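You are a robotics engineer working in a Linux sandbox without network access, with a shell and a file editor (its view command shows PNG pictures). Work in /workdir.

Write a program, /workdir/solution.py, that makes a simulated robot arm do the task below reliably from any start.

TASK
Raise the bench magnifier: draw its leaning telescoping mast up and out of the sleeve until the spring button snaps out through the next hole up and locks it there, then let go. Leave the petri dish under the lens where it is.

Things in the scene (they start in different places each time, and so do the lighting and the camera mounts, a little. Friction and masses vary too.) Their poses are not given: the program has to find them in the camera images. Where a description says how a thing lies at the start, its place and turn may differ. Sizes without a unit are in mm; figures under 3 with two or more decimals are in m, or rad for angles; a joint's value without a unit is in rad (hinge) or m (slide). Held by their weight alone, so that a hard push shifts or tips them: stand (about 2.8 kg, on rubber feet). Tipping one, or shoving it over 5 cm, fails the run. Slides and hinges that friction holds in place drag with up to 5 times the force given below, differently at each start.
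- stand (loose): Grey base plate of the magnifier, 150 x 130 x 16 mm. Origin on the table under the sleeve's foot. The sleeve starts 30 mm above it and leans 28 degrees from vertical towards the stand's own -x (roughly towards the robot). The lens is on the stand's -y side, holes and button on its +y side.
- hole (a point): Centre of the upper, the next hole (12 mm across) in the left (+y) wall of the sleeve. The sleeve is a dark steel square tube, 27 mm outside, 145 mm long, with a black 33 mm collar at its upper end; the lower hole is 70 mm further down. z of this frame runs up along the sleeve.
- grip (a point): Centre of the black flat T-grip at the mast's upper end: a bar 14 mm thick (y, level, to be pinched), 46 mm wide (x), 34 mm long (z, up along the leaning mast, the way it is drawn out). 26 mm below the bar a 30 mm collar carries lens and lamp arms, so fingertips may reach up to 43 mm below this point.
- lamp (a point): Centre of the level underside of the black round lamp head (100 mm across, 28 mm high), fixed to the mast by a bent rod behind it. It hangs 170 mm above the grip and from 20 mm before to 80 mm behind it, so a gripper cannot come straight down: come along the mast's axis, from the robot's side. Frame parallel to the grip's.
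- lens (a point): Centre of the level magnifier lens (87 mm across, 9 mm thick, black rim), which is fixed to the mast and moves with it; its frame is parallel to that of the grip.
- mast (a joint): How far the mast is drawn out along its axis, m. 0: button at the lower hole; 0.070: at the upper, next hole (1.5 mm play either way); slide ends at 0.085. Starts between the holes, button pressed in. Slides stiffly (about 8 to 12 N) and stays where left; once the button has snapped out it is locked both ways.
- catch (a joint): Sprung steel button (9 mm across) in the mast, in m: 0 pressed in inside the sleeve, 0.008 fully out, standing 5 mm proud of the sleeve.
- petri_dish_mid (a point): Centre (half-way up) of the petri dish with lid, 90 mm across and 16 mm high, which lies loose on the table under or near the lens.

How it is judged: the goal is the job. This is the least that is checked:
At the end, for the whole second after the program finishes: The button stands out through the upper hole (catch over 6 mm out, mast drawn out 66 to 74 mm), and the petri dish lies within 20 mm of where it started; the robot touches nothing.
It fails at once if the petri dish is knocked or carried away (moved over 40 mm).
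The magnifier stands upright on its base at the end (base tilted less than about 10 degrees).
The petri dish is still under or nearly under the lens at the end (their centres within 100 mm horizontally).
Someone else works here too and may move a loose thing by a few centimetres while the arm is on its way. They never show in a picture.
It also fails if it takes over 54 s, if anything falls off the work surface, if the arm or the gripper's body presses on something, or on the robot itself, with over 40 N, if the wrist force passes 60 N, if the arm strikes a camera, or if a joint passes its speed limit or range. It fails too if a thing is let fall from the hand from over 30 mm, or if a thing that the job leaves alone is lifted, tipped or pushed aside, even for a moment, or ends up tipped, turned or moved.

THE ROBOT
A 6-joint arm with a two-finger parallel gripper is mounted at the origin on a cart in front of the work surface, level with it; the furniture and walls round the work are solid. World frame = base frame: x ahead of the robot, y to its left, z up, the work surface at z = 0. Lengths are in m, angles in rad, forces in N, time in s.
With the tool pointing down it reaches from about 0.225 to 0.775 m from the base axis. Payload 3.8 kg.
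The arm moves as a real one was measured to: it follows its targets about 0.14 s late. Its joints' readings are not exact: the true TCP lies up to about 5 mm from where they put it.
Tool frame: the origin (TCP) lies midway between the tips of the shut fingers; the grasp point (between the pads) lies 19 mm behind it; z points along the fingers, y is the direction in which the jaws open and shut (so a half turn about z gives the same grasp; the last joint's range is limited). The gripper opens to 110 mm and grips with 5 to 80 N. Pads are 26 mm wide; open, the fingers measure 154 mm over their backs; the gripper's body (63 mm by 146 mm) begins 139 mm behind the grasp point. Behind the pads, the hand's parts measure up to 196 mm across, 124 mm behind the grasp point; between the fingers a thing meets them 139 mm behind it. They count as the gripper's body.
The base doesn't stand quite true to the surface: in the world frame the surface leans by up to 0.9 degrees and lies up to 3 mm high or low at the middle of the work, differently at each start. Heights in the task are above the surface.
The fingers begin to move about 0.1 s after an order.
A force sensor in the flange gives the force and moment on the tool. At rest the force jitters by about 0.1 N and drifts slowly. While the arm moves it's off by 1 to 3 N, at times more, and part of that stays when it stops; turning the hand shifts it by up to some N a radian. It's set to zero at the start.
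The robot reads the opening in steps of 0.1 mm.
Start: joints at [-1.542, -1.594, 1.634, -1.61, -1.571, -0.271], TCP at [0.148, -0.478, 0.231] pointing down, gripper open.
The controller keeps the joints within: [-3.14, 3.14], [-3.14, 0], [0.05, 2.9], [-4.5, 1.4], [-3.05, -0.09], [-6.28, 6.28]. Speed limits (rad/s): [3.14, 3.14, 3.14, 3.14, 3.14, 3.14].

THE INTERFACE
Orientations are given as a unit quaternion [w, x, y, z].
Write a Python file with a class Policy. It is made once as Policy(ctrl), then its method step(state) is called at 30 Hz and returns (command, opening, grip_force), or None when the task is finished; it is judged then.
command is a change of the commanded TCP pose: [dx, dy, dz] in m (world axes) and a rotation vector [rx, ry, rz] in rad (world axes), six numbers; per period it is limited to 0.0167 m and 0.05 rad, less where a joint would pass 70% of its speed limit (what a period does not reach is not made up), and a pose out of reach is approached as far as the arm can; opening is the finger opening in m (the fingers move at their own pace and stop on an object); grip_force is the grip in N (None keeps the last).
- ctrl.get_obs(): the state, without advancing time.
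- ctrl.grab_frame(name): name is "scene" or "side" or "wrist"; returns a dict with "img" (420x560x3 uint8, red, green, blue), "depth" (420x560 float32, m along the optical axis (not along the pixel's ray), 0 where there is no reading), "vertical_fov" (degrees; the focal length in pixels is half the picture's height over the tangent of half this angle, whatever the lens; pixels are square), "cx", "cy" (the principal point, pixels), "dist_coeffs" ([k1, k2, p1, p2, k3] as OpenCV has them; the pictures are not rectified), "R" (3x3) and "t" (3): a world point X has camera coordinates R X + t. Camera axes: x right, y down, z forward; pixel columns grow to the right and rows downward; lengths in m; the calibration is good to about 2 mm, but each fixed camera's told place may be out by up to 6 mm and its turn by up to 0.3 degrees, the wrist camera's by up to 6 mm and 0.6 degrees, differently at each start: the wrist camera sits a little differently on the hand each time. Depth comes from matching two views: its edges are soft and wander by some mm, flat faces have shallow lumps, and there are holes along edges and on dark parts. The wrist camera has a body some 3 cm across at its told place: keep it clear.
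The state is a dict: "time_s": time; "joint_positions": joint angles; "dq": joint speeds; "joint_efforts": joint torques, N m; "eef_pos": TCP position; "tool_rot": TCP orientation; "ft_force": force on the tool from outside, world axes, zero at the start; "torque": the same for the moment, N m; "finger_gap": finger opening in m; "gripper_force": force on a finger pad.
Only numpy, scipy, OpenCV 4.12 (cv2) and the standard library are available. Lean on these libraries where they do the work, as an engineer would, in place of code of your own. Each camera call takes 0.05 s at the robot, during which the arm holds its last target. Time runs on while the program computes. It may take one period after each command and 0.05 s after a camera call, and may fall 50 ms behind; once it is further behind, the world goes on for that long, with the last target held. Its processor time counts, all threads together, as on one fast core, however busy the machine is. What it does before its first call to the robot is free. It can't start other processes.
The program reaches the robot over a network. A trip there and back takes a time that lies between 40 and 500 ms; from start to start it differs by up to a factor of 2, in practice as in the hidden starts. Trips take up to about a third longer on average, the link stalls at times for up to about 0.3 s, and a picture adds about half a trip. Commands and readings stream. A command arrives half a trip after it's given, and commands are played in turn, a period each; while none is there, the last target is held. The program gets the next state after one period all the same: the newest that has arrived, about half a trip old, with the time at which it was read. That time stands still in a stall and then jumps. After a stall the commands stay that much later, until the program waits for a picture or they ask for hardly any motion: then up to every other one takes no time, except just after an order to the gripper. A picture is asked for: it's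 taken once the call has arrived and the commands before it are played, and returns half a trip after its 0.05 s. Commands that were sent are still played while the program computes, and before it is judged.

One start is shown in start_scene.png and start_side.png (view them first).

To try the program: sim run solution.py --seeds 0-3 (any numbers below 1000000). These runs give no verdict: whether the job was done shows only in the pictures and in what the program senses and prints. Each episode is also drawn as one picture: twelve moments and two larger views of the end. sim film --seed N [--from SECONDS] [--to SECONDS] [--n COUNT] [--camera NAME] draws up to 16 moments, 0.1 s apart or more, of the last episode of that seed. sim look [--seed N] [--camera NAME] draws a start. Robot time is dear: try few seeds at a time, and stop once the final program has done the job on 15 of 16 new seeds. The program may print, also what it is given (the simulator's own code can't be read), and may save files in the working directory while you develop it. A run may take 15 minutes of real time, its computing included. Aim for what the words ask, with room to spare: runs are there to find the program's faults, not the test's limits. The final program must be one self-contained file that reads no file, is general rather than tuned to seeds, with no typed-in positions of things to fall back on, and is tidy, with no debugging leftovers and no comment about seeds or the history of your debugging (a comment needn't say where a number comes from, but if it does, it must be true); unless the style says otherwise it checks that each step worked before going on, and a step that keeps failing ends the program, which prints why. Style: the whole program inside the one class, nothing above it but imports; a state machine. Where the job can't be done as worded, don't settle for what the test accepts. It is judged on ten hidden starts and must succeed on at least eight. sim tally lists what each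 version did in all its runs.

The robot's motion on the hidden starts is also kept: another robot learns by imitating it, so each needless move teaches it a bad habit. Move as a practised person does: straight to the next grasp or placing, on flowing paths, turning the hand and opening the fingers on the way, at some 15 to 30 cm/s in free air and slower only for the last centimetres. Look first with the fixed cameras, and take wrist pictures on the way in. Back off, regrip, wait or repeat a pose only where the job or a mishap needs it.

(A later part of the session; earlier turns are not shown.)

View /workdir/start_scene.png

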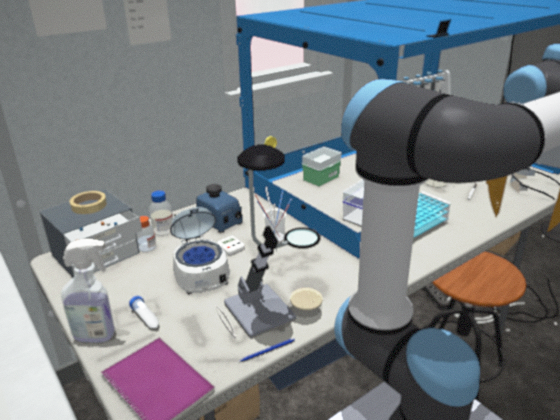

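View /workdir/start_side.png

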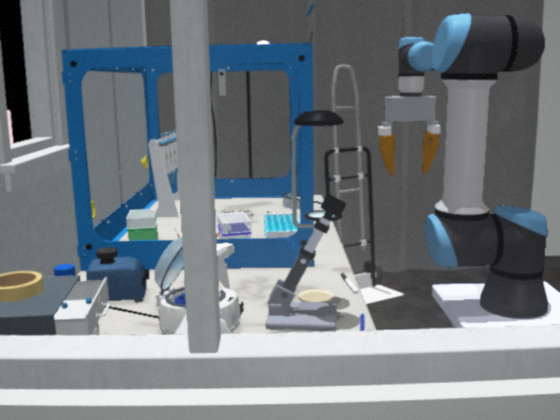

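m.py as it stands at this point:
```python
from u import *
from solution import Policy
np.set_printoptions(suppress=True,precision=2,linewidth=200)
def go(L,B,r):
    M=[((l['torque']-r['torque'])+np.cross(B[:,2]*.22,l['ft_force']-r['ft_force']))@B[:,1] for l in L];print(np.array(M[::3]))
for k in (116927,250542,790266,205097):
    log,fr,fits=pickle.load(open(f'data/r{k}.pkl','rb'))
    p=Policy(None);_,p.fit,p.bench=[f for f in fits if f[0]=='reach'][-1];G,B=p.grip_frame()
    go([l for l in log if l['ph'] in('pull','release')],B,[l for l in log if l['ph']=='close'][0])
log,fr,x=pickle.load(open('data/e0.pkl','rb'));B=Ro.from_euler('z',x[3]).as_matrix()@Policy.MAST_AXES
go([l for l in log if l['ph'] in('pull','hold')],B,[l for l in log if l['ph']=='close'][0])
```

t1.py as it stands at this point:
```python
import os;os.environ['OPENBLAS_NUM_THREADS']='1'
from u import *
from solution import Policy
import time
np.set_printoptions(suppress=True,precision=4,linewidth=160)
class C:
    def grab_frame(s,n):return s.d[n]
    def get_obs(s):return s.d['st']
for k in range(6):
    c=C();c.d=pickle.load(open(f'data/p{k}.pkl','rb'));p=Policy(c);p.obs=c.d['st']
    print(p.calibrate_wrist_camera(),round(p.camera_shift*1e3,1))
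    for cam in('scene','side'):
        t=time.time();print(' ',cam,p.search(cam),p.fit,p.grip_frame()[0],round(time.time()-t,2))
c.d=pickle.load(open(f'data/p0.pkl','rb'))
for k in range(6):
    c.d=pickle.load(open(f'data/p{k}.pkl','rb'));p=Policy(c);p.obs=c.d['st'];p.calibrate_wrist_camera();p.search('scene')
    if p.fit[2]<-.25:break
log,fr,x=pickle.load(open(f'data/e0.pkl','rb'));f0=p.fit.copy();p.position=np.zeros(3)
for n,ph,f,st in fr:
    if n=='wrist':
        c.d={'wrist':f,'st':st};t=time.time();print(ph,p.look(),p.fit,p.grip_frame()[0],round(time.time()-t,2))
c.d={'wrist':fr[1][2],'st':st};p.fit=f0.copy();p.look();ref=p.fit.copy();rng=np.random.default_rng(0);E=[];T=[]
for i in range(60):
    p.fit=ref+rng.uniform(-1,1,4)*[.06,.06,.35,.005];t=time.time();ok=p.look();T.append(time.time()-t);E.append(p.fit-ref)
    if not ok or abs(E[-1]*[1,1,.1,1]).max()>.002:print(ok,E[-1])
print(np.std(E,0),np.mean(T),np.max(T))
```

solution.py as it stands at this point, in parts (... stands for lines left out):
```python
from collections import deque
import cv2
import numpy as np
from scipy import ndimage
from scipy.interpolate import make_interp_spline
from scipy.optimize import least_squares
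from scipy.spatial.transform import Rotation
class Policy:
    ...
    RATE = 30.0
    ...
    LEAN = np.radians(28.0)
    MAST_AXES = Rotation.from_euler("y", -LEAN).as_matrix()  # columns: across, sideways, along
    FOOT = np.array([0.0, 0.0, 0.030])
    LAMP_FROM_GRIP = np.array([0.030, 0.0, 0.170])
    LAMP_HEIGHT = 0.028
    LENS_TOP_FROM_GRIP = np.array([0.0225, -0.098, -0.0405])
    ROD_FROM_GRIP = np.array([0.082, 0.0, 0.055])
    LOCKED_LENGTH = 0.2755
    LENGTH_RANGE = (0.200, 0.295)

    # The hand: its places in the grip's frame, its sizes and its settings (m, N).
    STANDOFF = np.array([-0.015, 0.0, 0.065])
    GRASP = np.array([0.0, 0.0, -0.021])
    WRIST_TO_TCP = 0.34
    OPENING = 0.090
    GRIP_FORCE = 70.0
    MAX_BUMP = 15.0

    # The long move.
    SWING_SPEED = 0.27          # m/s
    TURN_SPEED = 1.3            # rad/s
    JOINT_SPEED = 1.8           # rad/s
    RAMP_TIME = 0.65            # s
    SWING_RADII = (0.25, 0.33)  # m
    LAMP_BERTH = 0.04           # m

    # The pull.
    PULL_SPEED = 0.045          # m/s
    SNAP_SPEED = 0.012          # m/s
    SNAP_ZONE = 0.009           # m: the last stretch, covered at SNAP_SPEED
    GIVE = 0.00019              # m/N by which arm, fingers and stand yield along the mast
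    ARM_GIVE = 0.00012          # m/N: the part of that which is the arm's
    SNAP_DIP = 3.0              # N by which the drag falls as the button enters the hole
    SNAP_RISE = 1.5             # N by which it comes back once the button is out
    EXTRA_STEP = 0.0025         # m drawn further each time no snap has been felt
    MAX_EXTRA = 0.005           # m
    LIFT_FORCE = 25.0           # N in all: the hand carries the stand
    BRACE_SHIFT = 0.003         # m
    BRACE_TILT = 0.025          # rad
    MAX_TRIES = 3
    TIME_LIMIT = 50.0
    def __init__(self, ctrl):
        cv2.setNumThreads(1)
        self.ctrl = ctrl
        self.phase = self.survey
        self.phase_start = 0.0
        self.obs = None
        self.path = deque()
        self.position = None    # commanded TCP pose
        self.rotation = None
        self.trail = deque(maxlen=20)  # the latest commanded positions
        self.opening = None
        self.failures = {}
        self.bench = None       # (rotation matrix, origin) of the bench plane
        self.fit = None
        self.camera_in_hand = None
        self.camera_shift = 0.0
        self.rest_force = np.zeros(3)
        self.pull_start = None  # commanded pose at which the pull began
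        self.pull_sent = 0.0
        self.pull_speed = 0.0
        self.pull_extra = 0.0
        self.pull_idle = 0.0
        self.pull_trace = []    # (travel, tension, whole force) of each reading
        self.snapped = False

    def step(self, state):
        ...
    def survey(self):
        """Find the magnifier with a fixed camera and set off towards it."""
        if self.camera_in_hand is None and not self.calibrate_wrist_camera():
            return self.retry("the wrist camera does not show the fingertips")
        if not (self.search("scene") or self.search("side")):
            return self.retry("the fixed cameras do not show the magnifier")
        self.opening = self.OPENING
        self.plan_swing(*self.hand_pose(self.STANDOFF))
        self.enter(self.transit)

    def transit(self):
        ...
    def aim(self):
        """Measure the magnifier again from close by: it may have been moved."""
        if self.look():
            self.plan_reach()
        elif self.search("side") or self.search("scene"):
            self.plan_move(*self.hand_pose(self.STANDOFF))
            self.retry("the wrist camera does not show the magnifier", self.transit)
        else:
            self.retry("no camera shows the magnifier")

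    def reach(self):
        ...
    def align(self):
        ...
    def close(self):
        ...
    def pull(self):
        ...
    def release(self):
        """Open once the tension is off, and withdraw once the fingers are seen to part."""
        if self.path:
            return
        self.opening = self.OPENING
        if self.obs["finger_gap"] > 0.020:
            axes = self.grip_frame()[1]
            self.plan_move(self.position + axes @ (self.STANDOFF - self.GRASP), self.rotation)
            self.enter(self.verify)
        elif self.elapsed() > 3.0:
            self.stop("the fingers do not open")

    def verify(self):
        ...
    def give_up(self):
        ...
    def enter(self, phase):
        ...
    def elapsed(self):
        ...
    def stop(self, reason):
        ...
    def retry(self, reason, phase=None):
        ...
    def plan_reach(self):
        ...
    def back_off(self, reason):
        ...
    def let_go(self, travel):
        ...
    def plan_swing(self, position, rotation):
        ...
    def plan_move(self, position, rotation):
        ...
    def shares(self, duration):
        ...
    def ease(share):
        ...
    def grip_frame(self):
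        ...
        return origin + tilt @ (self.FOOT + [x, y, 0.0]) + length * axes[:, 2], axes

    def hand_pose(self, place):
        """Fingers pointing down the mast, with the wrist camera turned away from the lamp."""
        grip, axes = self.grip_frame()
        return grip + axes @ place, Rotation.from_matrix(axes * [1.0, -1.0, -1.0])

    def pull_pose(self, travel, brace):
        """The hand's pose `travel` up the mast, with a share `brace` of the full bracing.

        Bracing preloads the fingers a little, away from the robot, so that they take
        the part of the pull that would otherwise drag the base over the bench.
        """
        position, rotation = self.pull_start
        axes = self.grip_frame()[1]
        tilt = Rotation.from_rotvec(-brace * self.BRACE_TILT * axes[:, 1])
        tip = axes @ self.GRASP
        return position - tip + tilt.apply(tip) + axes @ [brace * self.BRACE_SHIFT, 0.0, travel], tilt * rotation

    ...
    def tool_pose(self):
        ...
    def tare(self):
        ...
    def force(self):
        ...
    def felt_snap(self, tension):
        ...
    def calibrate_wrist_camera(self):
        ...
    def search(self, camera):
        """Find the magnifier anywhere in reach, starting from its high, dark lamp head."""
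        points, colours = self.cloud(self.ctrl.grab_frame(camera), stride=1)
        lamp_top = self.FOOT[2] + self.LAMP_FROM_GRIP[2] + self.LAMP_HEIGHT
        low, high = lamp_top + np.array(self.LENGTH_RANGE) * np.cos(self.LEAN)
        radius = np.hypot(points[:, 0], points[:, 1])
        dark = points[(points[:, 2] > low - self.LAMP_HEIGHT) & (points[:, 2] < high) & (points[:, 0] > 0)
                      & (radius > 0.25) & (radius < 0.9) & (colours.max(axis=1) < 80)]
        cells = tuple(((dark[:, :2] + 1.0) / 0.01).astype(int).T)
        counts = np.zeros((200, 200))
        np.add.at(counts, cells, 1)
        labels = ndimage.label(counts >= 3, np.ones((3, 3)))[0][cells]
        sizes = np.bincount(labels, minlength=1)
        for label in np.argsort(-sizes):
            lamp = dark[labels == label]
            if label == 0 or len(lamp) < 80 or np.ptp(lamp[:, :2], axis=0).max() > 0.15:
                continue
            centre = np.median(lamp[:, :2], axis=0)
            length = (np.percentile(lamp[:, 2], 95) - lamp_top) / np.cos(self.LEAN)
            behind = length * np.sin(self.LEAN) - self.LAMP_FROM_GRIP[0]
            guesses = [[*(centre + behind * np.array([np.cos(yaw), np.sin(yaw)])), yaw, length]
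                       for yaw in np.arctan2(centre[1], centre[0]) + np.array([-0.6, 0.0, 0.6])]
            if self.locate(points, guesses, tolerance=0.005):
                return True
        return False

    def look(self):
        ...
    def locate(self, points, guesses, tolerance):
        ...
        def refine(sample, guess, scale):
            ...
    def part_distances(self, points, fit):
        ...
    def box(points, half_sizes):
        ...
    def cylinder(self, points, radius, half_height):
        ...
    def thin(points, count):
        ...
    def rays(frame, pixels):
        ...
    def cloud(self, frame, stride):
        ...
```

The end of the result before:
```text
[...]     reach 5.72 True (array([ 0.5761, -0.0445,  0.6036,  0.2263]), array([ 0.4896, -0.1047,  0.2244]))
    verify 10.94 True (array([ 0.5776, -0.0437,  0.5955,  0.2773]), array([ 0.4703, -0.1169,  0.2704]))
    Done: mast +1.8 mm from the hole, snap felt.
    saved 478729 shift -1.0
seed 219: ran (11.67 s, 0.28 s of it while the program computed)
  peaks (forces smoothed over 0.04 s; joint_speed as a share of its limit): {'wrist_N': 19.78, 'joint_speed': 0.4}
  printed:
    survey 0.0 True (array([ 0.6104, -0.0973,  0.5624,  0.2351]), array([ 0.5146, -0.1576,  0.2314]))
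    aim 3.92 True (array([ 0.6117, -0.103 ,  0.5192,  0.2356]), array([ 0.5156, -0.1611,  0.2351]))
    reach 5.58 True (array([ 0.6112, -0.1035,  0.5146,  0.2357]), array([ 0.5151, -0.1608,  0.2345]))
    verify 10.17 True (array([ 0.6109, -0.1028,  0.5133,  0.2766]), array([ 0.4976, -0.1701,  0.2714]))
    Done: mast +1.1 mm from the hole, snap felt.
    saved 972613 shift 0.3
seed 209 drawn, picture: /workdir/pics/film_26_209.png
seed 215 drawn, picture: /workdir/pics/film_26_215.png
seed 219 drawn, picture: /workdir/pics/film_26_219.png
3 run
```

```bash
cd /workdir; cat > cl.py <<'E'
exec(open('t3.py').read().split('for gx')[0])
from scipy.spatial import cKDTree
import sys
hand=np.vstack([g([-.0315,0,.0315],np.linspace(-.073,.073,9),np.linspace(-.24,-.158,6)),g([-.018,.018],[-.088,.088],np.linspace(-.16,-.1,4)),g([-.013,.013],[-.067,-.045,.045,.067],np.linspace(-.14,0,12)),[[-.085,.015,-.22]]])
for k in sys.argv[1:]:
    log,fr,fits=pickle.load(open(f'data/r{k}.pkl','rb'))
    P,C=cloud(fr[1][2]);m=(C[:,2]>C[:,0]*1.8)&(C[:,2]>50)&(P[:,0]>.38)&(P[:,0]<.7)&(P[:,1]<-.25)&(P[:,2]>.15);P=P[m]
    T=cKDTree(P);P=P[T.query(P,8)[0][:,-1]<.008];T=cKDTree(P);print('hood x,y,z',np.percentile(P[:,0],.5),np.percentile(P[:,1],99.5),P[:,2].max())
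    for l in log[::6]:
        R=Ro.from_quat(np.roll(l['tool_rot'],-1));_,ax=fk(l['joint_positions'])
        print(l['ph'],l['eef_pos'],round(T.query(R.apply(hand)+l['eef_pos'])[0].min(),3),(T.query(ax[3:,:,1])[0]).round(3))
E
python3 cl.py 972613 | awk 'NR<26 || NR>44'; sim film --seed 219 --from 2 --to 4.5 --n 8 --camera side
```

View /workdir/pics/film_26_219.png

```text
[[ 0.    -1.     0.    -0.001]
 [ 1.     0.     0.    -0.   ]
 [-0.     0.     1.     0.241]
 [ 0.     0.     0.     1.   ]]
hood x,y,z 0.4341379740432747 -0.3131585419327354 0.6218208437228485
transit [ 0.1477 -0.4777  0.2311] 0.234 [0.422 0.289 0.288]
transit [ 0.1477 -0.4777  0.2311] 0.234 [0.422 0.289 0.288]
transit [ 0.1477 -0.4776  0.2311] 0.234 [0.422 0.289 0.288]
transit [ 0.1489 -0.4737  0.2313] 0.233 [0.421 0.288 0.288]
transit [ 0.1553 -0.4529  0.2329] 0.228 [0.418 0.286 0.283]
transit [ 0.1697 -0.4085  0.2366] 0.215 [0.414 0.283 0.272]
transit [ 0.1869 -0.3612  0.241 ] 0.192 [0.41  0.278 0.263]
transit [ 0.2098 -0.3104  0.2465] 0.171 [0.405 0.277 0.254]
transit [ 0.2387 -0.2657  0.2525] 0.153 [0.399 0.277 0.245]
transit [ 0.2752 -0.2307  0.259 ] 0.132 [0.389 0.274 0.228]
transit [ 0.3222 -0.2061  0.2657] 0.105 [0.37  0.265 0.205]
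transit [ 0.3732 -0.1929  0.2717] 0.074 [0.342 0.248 0.176]
transit [ 0.4238 -0.1861  0.2767] 0.046 [0.31  0.228 0.146]
reach [ 0.477  -0.1812  0.2812] 0.025 [0.273 0.205 0.113]
reach [ 0.477  -0.1812  0.2812] 0.025 [0.273 0.205 0.113]
reach [ 0.4792 -0.1803  0.2798] 0.027 [0.271 0.204 0.111]
reach [ 0.4806 -0.1797  0.2789] 0.028 [0.27  0.203 0.111]
reach [ 0.5023 -0.1685  0.2586] 0.052 [0.248 0.198 0.1  ]
close [ 0.5242 -0.1559  0.2166] 0.094 [0.226 0.193 0.094]
close [ 0.5242 -0.1559  0.2166] 0.094 [0.226 0.193 0.094]
picture: /workdir/pics/part_0_219.png
```

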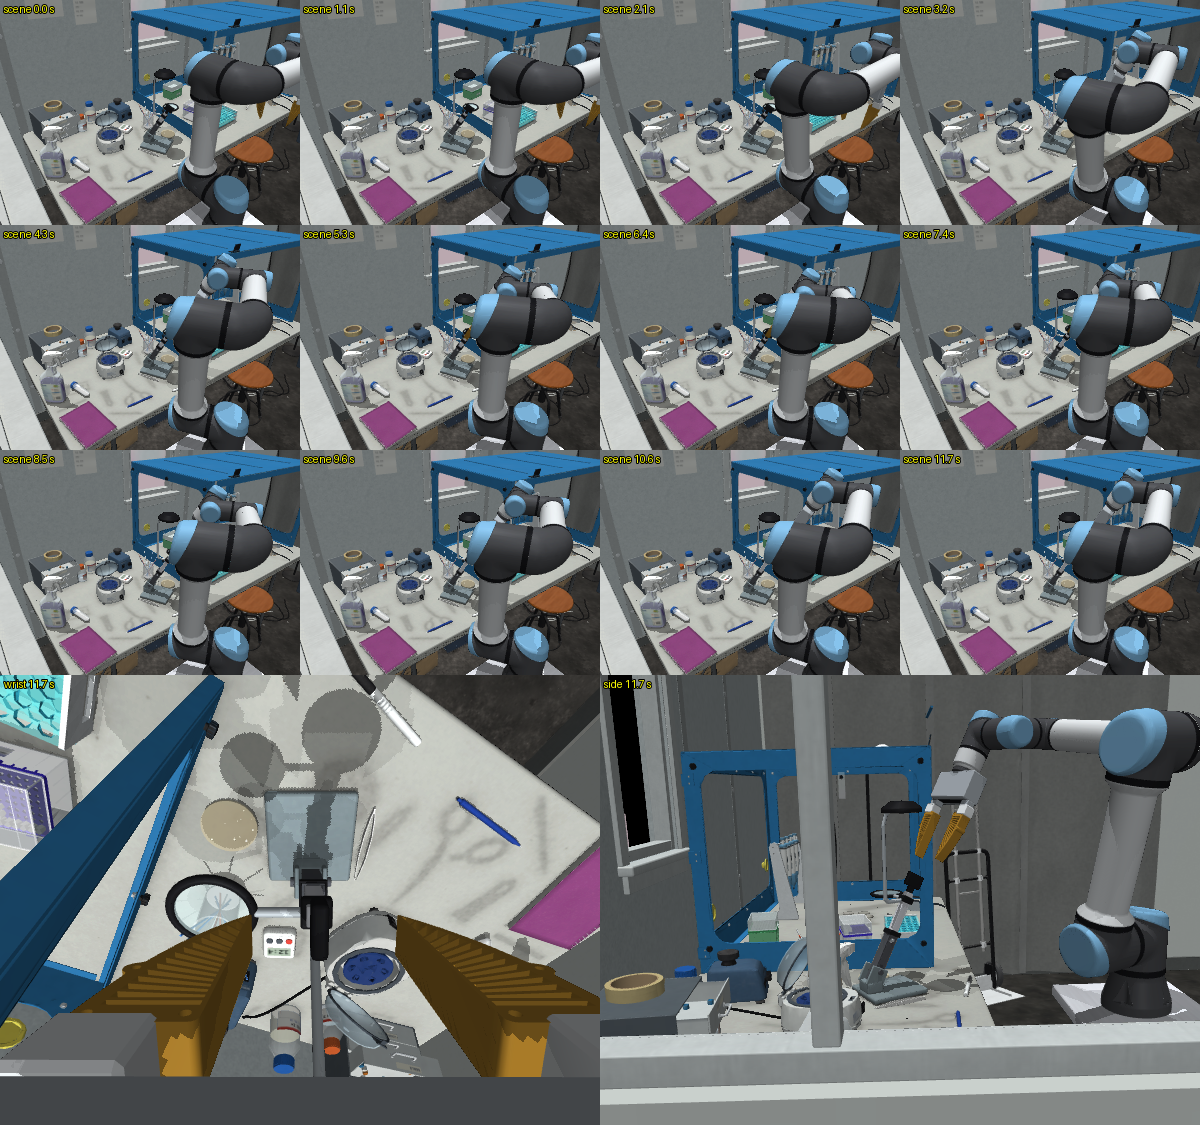

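```bash
cd /workdir; python3 - <<'E'
s=open('solution.py').read()
def rep(a,b,n=1):
    global s
    assert s.count(a)==n,a
    s=s.replace(a,b)
rep("*self.hand_pose(self.STANDOFF))","*self.make_room(*self.hand_pose(self.STANDOFF)))",2)
rep("""            axes = self.grip_frame()[1]
            self.plan_move(self.position + axes @ (self.STANDOFF - self.GRASP), self.rotation)
""","""            clear = self.position + self.RETREAT * self.grip_frame()[1][:, 2]
            self.plan_move(*self.make_room(clear, self.rotation))
""")
rep("    WRIST_TO_TCP = 0.34\n","""    RETREAT = 0.070
    BODY_CENTRE = np.array([0.0, 0.0, -0.18])  # in the tool frame
    BODY_HALF_SIZES = np.array([0.032, 0.098, 0.070])
    BODY_CLEARANCE = 0.040
    WRIST_TO_TCP = 0.34
""")
rep("    def pull_pose(",'''    def make_room(self, position, rotation):
        """Shift a pose of the open hand a little sideways if its body would be near furniture."""
        points = rotation.inv().apply(self.furniture - position) - self.BODY_CENTRE
        distances = self.box(points, self.BODY_HALF_SIZES)
        near = distances < self.BODY_CLEARANCE
        if near.sum() < 30:
            return position, rotation
        lacking = min(self.BODY_CLEARANCE - np.sort(distances[near])[15], 0.025)
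        return position - rotation.apply([0.0, lacking * np.sign(np.median(points[near, 1])), 0.0]), rotation

    def pull_pose(''')
rep("""            if self.locate(points, guesses, tolerance=0.005):
                return True
""","""            if self.locate(points, guesses, tolerance=0.005):
                apart = np.linalg.norm(points[:, :2] - centre, axis=1)
                self.furniture = points[(points[:, 2] > 0.25) & (apart > 0.12) & (apart < 0.35) & (radius > 0.3)]
                return True
""")
rep("""            if self.locate(points, guesses, tolerance=0.005):
                apart = np.linalg.norm(points[:, :2] - centre, axis=1)
                self.furniture = points[(points[:, 2] > 0.25) & (apart > 0.12) & (apart < 0.35) & (radius > 0.3)]
""","""            if self.locate(points, guesses, tolerance=0.005):
                if self.furniture is None:  # taken while the arm is still out of the way
                    apart = np.linalg.norm(points[:, :2] - centre, axis=1)
                    self.furniture = points[(points[:, 2] > 0.25) & (radius > 0.3) & (apart > 0.12) & (apart < 0.4)]
""")
rep("        self.fit = None\n","        self.fit = None\n        self.furniture = None   # points on tall things round the magnifier\n")
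rep("JOINT_SPEED = 1.8 ","JOINT_SPEED = 1.7 ")
rep("GIVE = 0.00019 ","GIVE = 0.00017 ")
open('solution.py','w').write(s)
E
cat > t4.py <<'E'
exec(open('t1.py').read().split('for k in range(6)')[0])
import glob
for fn in sorted(glob.glob('data/r*.pkl')):
    log,fr,fits=pickle.load(open(fn,'rb'));c=C();c.d={'wrist':fr[0][2],'scene':fr[1][2],'st':log[0]};p=Policy(c);p.obs=log[0]
    ok=p.calibrate_wrist_camera(),p.search('scene');o=[]
    for pl in (p.STANDOFF,[0,0,.2755-p.fit[3]+.049]):
        a,R=p.hand_pose(pl);o.append(p.make_room(a,R)[0]-a)
    print(fn,ok,p.fit[2].round(2),len(p.furniture),*o)
E
python3 t4.py; cat solution.py
```

```text
data/r116927.pkl (True, True) 0.26 2620 [0. 0. 0.] [0. 0. 0.]
data/r1245004.pkl (True, True) 0.07 380 [0. 0. 0.] [0. 0. 0.]
data/r186584.pkl (True, True) 0.19 2645 [0. 0. 0.] [0. 0. 0.]
data/r205097.pkl (True, True) 0.2 2210 [0. 0. 0.] [0. 0. 0.]
data/r208167.pkl (True, True) -0.21 1765 [0. 0. 0.] [0. 0. 0.]
data/r23201.pkl (True, True) 0.02 2081 [0. 0. 0.] [0. 0. 0.]
data/r250542.pkl (True, True) 0.07 2288 [0. 0. 0.] [0. 0. 0.]
data/r385314.pkl (True, True) -0.2 2805 [0. 0. 0.] [0. 0. 0.]
data/r478729.pkl (True, True) 0.62 3710 [0. 0. 0.] [0. 0. 0.]
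data/r484524.pkl (True, True) -0.23 608 [0. 0. 0.] [0. 0. 0.]
data/r51774.pkl (True, True) -0.03 2273 [0. 0. 0.] [0. 0. 0.]
data/r570402.pkl (True, True) -0.76 2313 [0. 0. 0.] [0. 0. 0.]
data/r681183.pkl (True, True) -0.42 369 [0. 0. 0.] [0. 0. 0.]
data/r790266.pkl (True, True) 0.19 4135 [0. 0. 0.] [0. 0. 0.]
data/r846573.pkl (True, True) -0.03 452 [0. 0. 0.] [0. 0. 0.]
data/r972613.pkl (True, True) 0.56 5001 [-0.0133  0.0211 -0.    ] [-0.0133  0.0211 -0.    ]
from collections import deque

import cv2
import numpy as np
from scipy import ndimage
from scipy.interpolate import make_interp_spline
from scipy.optimize import least_squares
from scipy.spatial.transform import Rotation


class Policy:
    """Raises the magnifier's mast until its spring button locks in the upper hole.

    SURVEY -> TRANSIT -> AIM -> REACH -> ALIGN -> CLOSE -> PULL -> RELEASE -> VERIFY

    The magnifier is found by fitting a solid model to depth pictures. Its fit is
    (x, y, yaw, length) on the measured bench plane, where length runs along the mast
    from the sleeve's foot to the centre of the grip.

    The stand weighs little more than the mast drags, so pulling against the lock would
    lift it. The pull therefore covers a measured distance, and the snap of the button
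    is recognised by the dip that it makes in the drag.
    """

    RATE = 30.0

    # The magnifier, in the stand's frame (m).
    LEAN = np.radians(28.0)
    MAST_AXES = Rotation.from_euler("y", -LEAN).as_matrix()  # columns: across, sideways, along
    FOOT = np.array([0.0, 0.0, 0.030])
    LAMP_FROM_GRIP = np.array([0.030, 0.0, 0.170])
    LAMP_HEIGHT = 0.028
    LENS_TOP_FROM_GRIP = np.array([0.0225, -0.098, -0.0405])
    ROD_FROM_GRIP = np.array([0.082, 0.0, 0.055])
    LOCKED_LENGTH = 0.2755
    LENGTH_RANGE = (0.200, 0.295)

    # The hand: its places in the grip's frame, its sizes and its settings (m, N).
    STANDOFF = np.array([-0.015, 0.0, 0.065])
    GRASP = np.array([0.0, 0.0, -0.021])
    RETREAT = 0.070
    BODY_CENTRE = np.array([0.0, 0.0, -0.18])  # in the tool frame
    BODY_HALF_SIZES = np.array([0.032, 0.098, 0.070])
    BODY_CLEARANCE = 0.040
    WRIST_TO_TCP = 0.34
    OPENING = 0.090
    GRIP_FORCE = 70.0
    MAX_BUMP = 15.0

    # The long move.
    SWING_SPEED = 0.27          # m/s
    TURN_SPEED = 1.3            # rad/s
    JOINT_SPEED = 1.7           # rad/s
    RAMP_TIME = 0.65            # s
    SWING_RADII = (0.25, 0.33)  # m
    LAMP_BERTH = 0.04           # m

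    # The pull.
    PULL_SPEED = 0.045          # m/s
    SNAP_SPEED = 0.012          # m/s
    SNAP_ZONE = 0.009           # m: the last stretch, covered at SNAP_SPEED
    GIVE = 0.00017              # m/N by which arm, fingers and stand yield along the mast
    ARM_GIVE = 0.00012          # m/N: the part of that which is the arm's
    SNAP_DIP = 3.0              # N by which the drag falls as the button enters the hole
    SNAP_RISE = 1.5             # N by which it comes back once the button is out
    EXTRA_STEP = 0.0025         # m drawn further each time no snap has been felt
    MAX_EXTRA = 0.005           # m
    LIFT_FORCE = 25.0           # N in all: the hand carries the stand
    BRACE_SHIFT = 0.003         # m
    BRACE_TILT = 0.025          # rad

    MAX_TRIES = 3
    TIME_LIMIT = 50.0

    def __init__(self, ctrl):
        cv2.setNumThreads(1)
        self.ctrl = ctrl
        self.phase = self.survey
        self.phase_start = 0.0
        self.obs = None
        self.path = deque()
        self.position = None    # commanded TCP pose
        self.rotation = None
        self.trail = deque(maxlen=20)  # the latest commanded positions
        self.opening = None
        self.failures = {}
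        self.bench = None       # (rotation matrix, origin) of the bench plane
        self.fit = None
        self.furniture = None   # points on tall things round the magnifier
        self.camera_in_hand = None
        self.camera_shift = 0.0
        self.rest_force = np.zeros(3)
        self.pull_start = None  # commanded pose at which the pull began
        self.pull_sent = 0.0
        self.pull_speed = 0.0
        self.pull_extra = 0.0
        self.pull_idle = 0.0
        self.pull_trace = []    # (travel, tension, whole force) of each reading
        self.snapped = False

    def step(self, state):
        self.obs = state
        if self.position is None:
            self.position, self.rotation = self.tool_pose()
            self.opening = state["finger_gap"]
        if state["time_s"] > self.TIME_LIMIT and self.phase != self.give_up:
            self.path.clear()
            self.stop("out of time")
        self.phase()
        if self.phase is None:
            return None
        position, rotation = self.path.popleft() if self.path else (self.position, self.rotation)
        command = np.r_[position - self.position, (rotation * self.rotation.inv()).as_rotvec()]
        self.position, self.rotation = position, rotation
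        self.trail.append(position)
        return command, self.opening, self.GRIP_FORCE

    # ------------------------------------------------------------------ states

    def survey(self):
        """Find the magnifier with a fixed camera and set off towards it."""
        if self.camera_in_hand is None and not self.calibrate_wrist_camera():
            return self.retry("the wrist camera does not show the fingertips")
        if not (self.search("scene") or self.search("side")):
            return self.retry("the fixed cameras do not show the magnifier")
        self.opening = self.OPENING
        self.plan_swing(*self.make_room(*self.hand_pose(self.STANDOFF)))
        self.enter(self.transit)

    def transit(self):
        if not self.path:
            self.enter(self.aim)
            self.aim()

    def aim(self):
        """Measure the magnifier again from close by: it may have been moved."""
        if self.look():
            self.plan_reach()
        elif self.search("side") or self.search("scene"):
            self.plan_move(*self.make_room(*self.hand_pose(self.STANDOFF)))
            self.retry("the wrist camera does not show the magnifier", self.transit)
        else:
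            self.retry("no camera shows the magnifier")

    def reach(self):
        """Slide the open fingers down either side of the grip."""
        if np.linalg.norm(self.force()) > self.MAX_BUMP:
            return self.back_off("the hand met something on its way to the grip")
        if self.path:
            return
        if not self.look():
            return self.back_off("the grip is not between the fingers")
        position, rotation = self.hand_pose(self.GRASP)
        miss = (position - self.position) @ self.grip_frame()[1]
        if np.linalg.norm(miss) > 0.040:
            return self.back_off("the magnifier was moved during the reach")
        if abs(miss[1]) > 0.0015 or np.linalg.norm(miss) > 0.005:
            self.plan_move(position, rotation)
        self.enter(self.align)
        self.align()

    def align(self):
        if not self.path:
            self.tare()
            self.opening = 0.0
            self.enter(self.close)

    def close(self):
        """Wait until the fingers are seen to pinch something as thick as the grip."""
        gap = self.obs["finger_gap"]
        if 0.008 < gap < 0.017 and self.obs["gripper_force"] > 0.8 * self.GRIP_FORCE:
            self.pull_start = (self.position, self.rotation)
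            self.pull_sent = self.pull_speed = self.pull_extra = self.pull_idle = 0.0
            self.pull_trace = []
            self.snapped = False
            self.enter(self.pull)
            self.pull()
        elif gap <= 0.008 or self.elapsed() > 2.5:
            self.back_off(f"the fingers missed the grip (gap {gap * 1e3:.0f} mm)")

    def pull(self):
        """Draw the mast out along its axis to the hole, feeling for the snap."""
        along = self.grip_frame()[1][:, 2]
        self.pull_trace.append(((self.obs["eef_pos"] - self.pull_start[0]) @ along,
                                -self.force() @ along, np.linalg.norm(self.force())))
        travel, tension, load = np.array(self.pull_trace).T
        stroke = self.LOCKED_LENGTH - self.fit[3]
        self.snapped = self.felt_snap(tension[travel > stroke - 0.009])

        if self.obs["finger_gap"] < 0.008:
            return self.back_off("the grip slipped out of the fingers")
        if load[-4:].min() > self.LIFT_FORCE:
            print("The stand is lifting: setting it down.")
            return self.let_go(travel[load < 0.9 * self.LIFT_FORCE].max(initial=0.0))

        drag = np.median(tension[travel > 0.002]) if travel.max() > 0.002 else tension.max()
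        left = stroke + self.GIVE * drag + self.pull_extra - self.pull_sent
        unloaded = self.pull_sent - self.ARM_GIVE * tension[-1]
        if self.snapped:
            self.let_go(unloaded)
        elif left > 2e-4:
            wanted = np.interp(left, [self.SNAP_ZONE, self.SNAP_ZONE + 0.006],
                               [self.SNAP_SPEED, self.PULL_SPEED])
            self.pull_speed = min(wanted, self.pull_speed + 0.15 / self.RATE)
            self.pull_sent += min(left, self.pull_speed / self.RATE)
            self.path.append(self.pull_pose(self.pull_sent, brace=min(self.pull_sent / 0.004, 1.0)))
        else:
            self.pull_idle += 1.0 / self.RATE
            if self.pull_idle > 1.0 and self.pull_extra < self.MAX_EXTRA:
                self.pull_idle = 0.0
                self.pull_extra += self.EXTRA_STEP
            elif self.pull_idle > 1.0:
                self.let_go(unloaded)

    def release(self):
        """Open once the tension is off, and withdraw once the fingers are seen to part."""
        if self.path:
            return
        self.opening = self.OPENING
        if self.obs["finger_gap"] > 0.020:
            clear = self.position + self.RETREAT * self.grip_frame()[1][:, 2]
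            self.plan_move(*self.make_room(clear, self.rotation))
            self.enter(self.verify)
        elif self.elapsed() > 3.0:
            self.stop("the fingers do not open")

    def verify(self):
        """Check that the mast, left to itself, stands at the upper hole."""
        if self.path:
            return
        if not self.look():
            return self.retry("the wrist camera does not show the raised magnifier")
        error = self.fit[3] - self.LOCKED_LENGTH
        report = f"mast {error * 1e3:+.1f} mm from the hole, snap {'' if self.snapped else 'not '}felt"
        if (-0.003 if self.snapped else -0.001) < error < 0.004:
            print(f"Done: {report}.")
            self.phase = None
        elif error > 0:
            self.stop(f"the button did not catch ({report})")
        elif self.retry(f"the mast is not locked yet ({report})"):
            self.plan_reach()

    def give_up(self):
        """Finish any retreat with the fingers open, and end."""
        if not self.path:
            self.phase = None

    # ------------------------------------------------------------- transitions

    def enter(self, phase):
        self.phase = phase
        self.phase_start = self.obs["time_s"]

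    def elapsed(self):
        return self.obs["time_s"] - self.phase_start

    def stop(self, reason):
        print(f"Giving up: {reason}.")
        self.opening = max(self.opening, self.OPENING)
        self.path.append(self.path[-1] if self.path else (self.position, self.rotation))
        self.enter(self.give_up)

    def retry(self, reason, phase=None):
        """Count a failure of this state; carry on (in `phase`, if given) unless it keeps failing."""
        name = self.phase.__name__
        self.failures[name] = self.failures.get(name, 0) + 1
        if self.failures[name] >= self.MAX_TRIES:
            self.stop(reason)
            return False
        print(f"Trying again: {reason}.")
        self.enter(phase or self.phase)
        return True

    def plan_reach(self):
        self.tare()
        self.plan_move(*self.hand_pose(self.GRASP))
        self.enter(self.reach)

    def back_off(self, reason):
        """Open, withdraw along the mast and aim afresh."""
        self.opening = self.OPENING
        grip, axes = self.grip_frame()
        height = (self.position - grip) @ axes[:, 2]
        self.plan_move(self.position + max(self.STANDOFF[2] - height, 0.03) * axes[:, 2], self.rotation)
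        self.retry(reason, self.transit)

    def let_go(self, travel):
        """Ease off to `travel` before opening, so that neither stand nor arm springs back."""
        self.plan_move(*self.pull_pose(travel, brace=0.0))
        self.enter(self.release)

    # ------------------------------------------------------------------ motion

    def plan_swing(self, position, rotation):
        """Queue the long move: a line, bowed so that the wrist passes the base at SWING_RADII.

        That keeps the hand back from the things on the bench and the wrist away from
        the base axis, where the joints would have to race. If the magnifier faces away
        from the oncoming hand, the end of the line also curves round the lamp.
        """
        shift = position - self.position
        turn = (rotation * self.rotation.inv()).as_rotvec()
        front = -np.array([np.cos(self.fit[2]), np.sin(self.fit[2]), 0.0])
        berth = front * np.interp(front @ shift / np.linalg.norm(shift), [-0.1, 0.5], [0.0, self.LAMP_BERTH])
        done = np.linspace(0.0, 1.0, 200)[:, None]
        positions = self.position + done * shift + 9.5 * done**3 * (1.0 - done) * berth
        pointing = (Rotation.from_rotvec(done * turn) * self.rotation).apply([0.0, 0.0, 1.0])
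        wrist = (positions - self.WRIST_TO_TCP * pointing) * [1.0, 1.0, 0.0]
        radii = np.linalg.norm(wrist, axis=1)
        bow = np.clip(radii.min(), *self.SWING_RADII) - radii.min()
        positions += 4.0 * done * (1.0 - done) * bow * wrist / radii[:, None]

        # Each stretch takes as long as the hand's travel or the last joint's turn needs.
        last_joint = done[:, 0] * turn[2] - np.unwrap(np.arctan2(wrist[:, 1], wrist[:, 0]))
        clock = np.r_[0.0, np.cumsum(np.maximum(
            np.linalg.norm(np.diff(positions, axis=0), axis=1) / self.SWING_SPEED,
            np.maximum(np.abs(np.diff(last_joint)) / self.JOINT_SPEED,
                       np.linalg.norm(turn) * np.diff(done[:, 0]) / self.TURN_SPEED)))]
        duration = clock[-1] + self.RAMP_TIME
        time = self.shares(duration)[:, 0] * duration
        pace = np.cumsum(self.ease(time / self.RAMP_TIME) * self.ease((duration - time) / self.RAMP_TIME))
        route = make_interp_spline(clock, np.c_[positions, done * turn], k=1)(pace / pace[-1] * clock[-1])
        self.path = deque(zip(route[:, :3], Rotation.from_rotvec(route[:, 3:]) * self.rotation))

    def plan_move(self, position, rotation):
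        """Queue a short move that lines the hand up early and ends along the mast."""
        along = self.grip_frame()[1][:, 2]
        shift = position - self.position
        across = shift - (shift @ along) * along
        turn = (rotation * self.rotation.inv()).as_rotvec()
        share = self.shares(0.25 + 5.0 * abs(shift @ along) + 10.0 * np.linalg.norm(across)
                            + 2.0 * np.linalg.norm(turn))
        early = self.ease(share / 0.55)
        positions = self.position + self.ease(share) * (shift - across) + early * across
        self.path = deque(zip(positions, Rotation.from_rotvec(early * turn) * self.rotation))

    def shares(self, duration):
        """The share of `duration` that has passed after each period, as a column."""
        steps = max(int(np.ceil(duration * self.RATE)), 1)
        return np.arange(1, steps + 1)[:, None] / steps

    @staticmethod
    def ease(share):
        share = np.minimum(share, 1.0)
        return share * share * (3.0 - 2.0 * share)

    def grip_frame(self):
        """Centre of the grip and its axes (columns: across, sideways, along) in the world."""
        tilt, origin = self.bench
        x, y, yaw, length = self.fit
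        axes = tilt @ Rotation.from_euler("z", yaw).as_matrix() @ self.MAST_AXES
        return origin + tilt @ (self.FOOT + [x, y, 0.0]) + length * axes[:, 2], axes

    def hand_pose(self, place):
        """Fingers pointing down the mast, with the wrist camera turned away from the lamp."""
        grip, axes = self.grip_frame()
        return grip + axes @ place, Rotation.from_matrix(axes * [1.0, -1.0, -1.0])

    def make_room(self, position, rotation):
        """Shift a pose of the open hand a little sideways if its body would be near furniture."""
        points = rotation.inv().apply(self.furniture - position) - self.BODY_CENTRE
        distances = self.box(points, self.BODY_HALF_SIZES)
        near = distances < self.BODY_CLEARANCE
        if near.sum() < 30:
            return position, rotation
        lacking = min(self.BODY_CLEARANCE - np.sort(distances[near])[15], 0.025)
        return position - rotation.apply([0.0, lacking * np.sign(np.median(points[near, 1])), 0.0]), rotation

    def pull_pose(self, travel, brace):
        """The hand's pose `travel` up the mast, with a share `brace` of the full bracing.

        Bracing preloads the fingers a little, away from the robot, so that they take
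        the part of the pull that would otherwise drag the base over the bench.
        """
        position, rotation = self.pull_start
        axes = self.grip_frame()[1]
        tilt = Rotation.from_rotvec(-brace * self.BRACE_TILT * axes[:, 1])
        tip = axes @ self.GRASP
        return position - tip + tilt.apply(tip) + axes @ [brace * self.BRACE_SHIFT, 0.0, travel], tilt * rotation

    # ----------------------------------------------------------------- sensing

    def tool_pose(self):
        return np.array(self.obs["eef_pos"]), Rotation.from_quat(np.roll(self.obs["tool_rot"], -1))

    def tare(self):
        self.rest_force = np.array(self.obs["ft_force"])

    def force(self):
        return self.obs["ft_force"] - self.rest_force

    def felt_snap(self, tension):
        """Whether the drag has dipped and come back, as it does when the button jumps out."""
        if len(tension) < 5:
            return False
        fall = np.maximum.accumulate(tension) - tension
        lowest = np.argmax(fall)
        return bool(fall[lowest] > self.SNAP_DIP and tension[-2:].min() - tension[lowest] > self.SNAP_RISE)

    # -------------------------------------------------------------- perception

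    def calibrate_wrist_camera(self):
        """With the arm at rest, find how far the camera sits sideways of its told place."""
        frame = self.ctrl.grab_frame("wrist")
        position, rotation = self.tool_pose()
        turn = rotation.as_matrix().T @ frame["R"].T
        place = rotation.inv().apply(-frame["R"].T @ frame["t"] - position)
        hsv = cv2.cvtColor(frame["img"], cv2.COLOR_RGB2HSV)
        labels, _ = ndimage.label(cv2.inRange(hsv, (8, 130, 25), (30, 255, 255)))
        sizes = np.bincount(labels[(frame["depth"] > 0) & (frame["depth"] < 0.25)], minlength=3)
        sizes[0] = 0
        tips = []
        for finger in np.argsort(sizes)[-2:]:
            if sizes[finger] < 500:
                return False
            rows, cols = np.nonzero(labels == finger)
            tip = rows < rows.min() + 8
            inner = cols[tip].max() if cols.mean() < frame["cx"] else cols[tip].min()
            tips.append((inner, rows.min() + 4))
        rays = self.rays(frame, np.array(tips)) @ turn.T
        sideways = place[1] - place[2] * rays[:, 1] / rays[:, 2]
        if abs(sideways.mean()) > 0.012 or abs(np.ptp(sideways) - self.obs["finger_gap"]) > 0.012:
            return False
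        self.camera_in_hand = (turn, place)
        self.camera_shift = -sideways.mean()
        return True

    def search(self, camera):
        """Find the magnifier anywhere in reach, starting from its high, dark lamp head."""
        points, colours = self.cloud(self.ctrl.grab_frame(camera), stride=1)
        lamp_top = self.FOOT[2] + self.LAMP_FROM_GRIP[2] + self.LAMP_HEIGHT
        low, high = lamp_top + np.array(self.LENGTH_RANGE) * np.cos(self.LEAN)
        radius = np.hypot(points[:, 0], points[:, 1])
        dark = points[(points[:, 2] > low - self.LAMP_HEIGHT) & (points[:, 2] < high) & (points[:, 0] > 0)
                      & (radius > 0.25) & (radius < 0.9) & (colours.max(axis=1) < 80)]
        cells = tuple(((dark[:, :2] + 1.0) / 0.01).astype(int).T)
        counts = np.zeros((200, 200))
        np.add.at(counts, cells, 1)
        labels = ndimage.label(counts >= 3, np.ones((3, 3)))[0][cells]
        sizes = np.bincount(labels, minlength=1)
        for label in np.argsort(-sizes):
            lamp = dark[labels == label]
            if label == 0 or len(lamp) < 80 or np.ptp(lamp[:, :2], axis=0).max() > 0.15:
                continue
            centre = np.median(lamp[:, :2], axis=0)
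            length = (np.percentile(lamp[:, 2], 95) - lamp_top) / np.cos(self.LEAN)
            behind = length * np.sin(self.LEAN) - self.LAMP_FROM_GRIP[0]
            guesses = [[*(centre + behind * np.array([np.cos(yaw), np.sin(yaw)])), yaw, length]
                       for yaw in np.arctan2(centre[1], centre[0]) + np.array([-0.6, 0.0, 0.6])]
            if self.locate(points, guesses, tolerance=0.005):
                if self.furniture is None:  # taken while the arm is still out of the way
                    apart = np.linalg.norm(points[:, :2] - centre, axis=1)
                    self.furniture = points[(points[:, 2] > 0.25) & (radius > 0.3) & (apart > 0.12) & (apart < 0.4)]
                return True
        return False

    def look(self):
        """Update the fit from a wrist picture."""
        frame = self.ctrl.grab_frame("wrist")
        self.obs = self.ctrl.get_obs()
        turn, place = self.camera_in_hand
        hand = frame["R"].T @ turn.T
        tcp = -frame["R"].T @ frame["t"] - hand @ place
        if np.linalg.norm(tcp - np.array(self.trail), axis=1).min() > 0.006:
            # The hand is not merely late but off its path: go on from where it is.
            self.position, self.rotation = tcp, Rotation.from_matrix(hand)
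        points, colours = self.cloud(frame, stride=2)
        points += self.camera_shift * hand[:, 1]
        orange_fingers = colours[:, 0] > 2.0 * colours[:, 2] + 10.0
        points = points[~orange_fingers & ((points - tcp) @ hand[:, 2] > -0.06)]
        if self.locate(points, [self.fit], tolerance=0.002):
            return True
        shifts = [(dx, dy, 0.0, 0.0) for dx in (-0.035, 0.0, 0.035) for dy in (-0.035, 0.0, 0.035)]
        return self.locate(points, self.fit + np.array(shifts), tolerance=0.002)

    def locate(self, points, guesses, tolerance):
        """Fit bench plane and magnifier; keep the fit if grip, lens and base all agree with it."""
        x, y, yaw, _ = np.mean(guesses, axis=0)
        middle = np.array([x - 0.07 * np.cos(yaw), y - 0.07 * np.sin(yaw)])
        points = points[np.linalg.norm(points[:, :2] - middle, axis=1) < 0.20]
        ground = self.thin(points[np.abs(points[:, 2]) < 0.025], 800)
        if len(ground) < 100:
            return False
        plane = least_squares(lambda c: ground[:, :2] @ c[:2] + c[2] - ground[:, 2],
                              [0.0, 0.0, np.percentile(ground[:, 2], 35)], loss="cauchy", f_scale=0.001).x
        tilt = Rotation.from_rotvec([plane[1], -plane[0], 0.0]).as_matrix()
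        origin = np.array([0.0, 0.0, plane[2]])
        points = (points - origin) @ tilt
        upper = points[(points[:, 2] > 0.10) & (points[:, 2] < 0.50)]
        lower = points[(points[:, 2] > 0.011) & (points[:, 2] <= 0.10)]
        if len(upper) < 100:
            return False

        def refine(sample, guess, scale):
            return least_squares(lambda fit: self.part_distances(sample, fit).min(axis=0), guess,
                                 loss="cauchy", f_scale=scale, x_scale=[1, 1, 10, 1], ftol=1e-4, max_nfev=15)

        sample = self.thin(upper, 250)
        fit = min((refine(sample, guess, 0.008) for guess in guesses), key=lambda result: result.cost).x
        points = np.vstack([upper, lower])
        points = self.thin(points[self.part_distances(points, fit).min(axis=0) < 0.015], 1500)
        if len(points) < 200:
            return False
        fit = refine(points, fit, tolerance * 0.6).x
        hits = np.abs(self.part_distances(points, fit)) < tolerance
        if (hits.any(axis=0).mean() < 0.6 or hits[:3].mean(axis=1).min() < 0.01
                or not self.LENGTH_RANGE[0] < fit[3] < self.LENGTH_RANGE[1]):
            return False
        self.bench, self.fit = (tilt, origin), fit
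        return True

    def part_distances(self, points, fit):
        """Signed distances of bench-frame points to the parts; grip, lens and base come first."""
        x, y, yaw, length = fit
        cos, sin = np.cos(yaw), np.sin(yaw)
        stand = (points - [x, y, 0.0]) @ np.array([[cos, -sin, 0.0], [sin, cos, 0.0], [0.0, 0.0, 1.0]])
        mast = (stand - self.FOOT) @ self.MAST_AXES
        head = stand - self.FOOT - length * self.MAST_AXES[:, 2]
        lamp = head - self.LAMP_FROM_GRIP
        dome = 0.03 * (np.linalg.norm(lamp / [0.05, 0.05, 0.03], axis=1) - 1.0)
        return np.array([
            self.box(mast - [0.0, 0.0, length], [0.023, 0.007, 0.017]),            # grip
            self.cylinder(head - self.LENS_TOP_FROM_GRIP, 0.041, 0.0),             # lens
            self.box(stand - [-0.053, 0.0, 0.0], [0.075, 0.065, 0.016]),           # base
            self.box(stand - [0.0, 0.0, 0.035], [0.023, 0.023, 0.035]),            # bracket
            self.box(mast - [0.0, 0.0, 0.0725], [0.0135, 0.0135, 0.0725]),         # sleeve
            self.box(mast - [0.0, 0.0, length - 0.083], [0.0105, 0.0105, 0.050]),  # mast
            self.box(mast - [0.0, 0.0, length - 0.051], [0.015, 0.015, 0.008]),    # mast collar
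            self.cylinder(head - self.ROD_FROM_GRIP, 0.005, 0.100),                # lamp rod
            np.maximum(dome, -lamp[:, 2]),                                         # lamp head
        ])

    @staticmethod
    def box(points, half_sizes):
        beyond = np.abs(points) - half_sizes
        return np.linalg.norm(np.maximum(beyond, 0.0), axis=1) + np.minimum(beyond.max(axis=1), 0.0)

    def cylinder(self, points, radius, half_height):
        return self.box(np.c_[np.hypot(points[:, 0], points[:, 1]), points[:, 2]], [radius, half_height])

    @staticmethod
    def thin(points, count):
        return points[np.linspace(0, len(points) - 1, min(count, len(points))).astype(int)]

    @staticmethod
    def rays(frame, pixels):
        """Camera-frame rays, of unit depth, through (column, row) pixels."""
        focal = frame["img"].shape[0] / 2 / np.tan(np.radians(frame["vertical_fov"]) / 2)
        matrix = np.array([[focal, 0.0, frame["cx"]], [0.0, focal, frame["cy"]], [0.0, 0.0, 1.0]])
        flat = cv2.undistortPoints(pixels.astype(np.float32)[:, None], matrix, np.asarray(frame["dist_coeffs"]))
        return np.c_[flat[:, 0], np.ones(len(pixels))]

    def cloud(self, frame, stride):
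        """World points and their colours."""
        rows, cols = np.mgrid[0:frame["depth"].shape[0]:stride, 0:frame["depth"].shape[1]:stride].reshape(2, -1)
        depth = frame["depth"][rows, cols]
        seen = depth > 0
        rows, cols = rows[seen], cols[seen]
        points = self.rays(frame, np.c_[cols, rows]) * depth[seen, None]
        return (points - frame["t"]) @ frame["R"], frame["img"][rows, cols]
```

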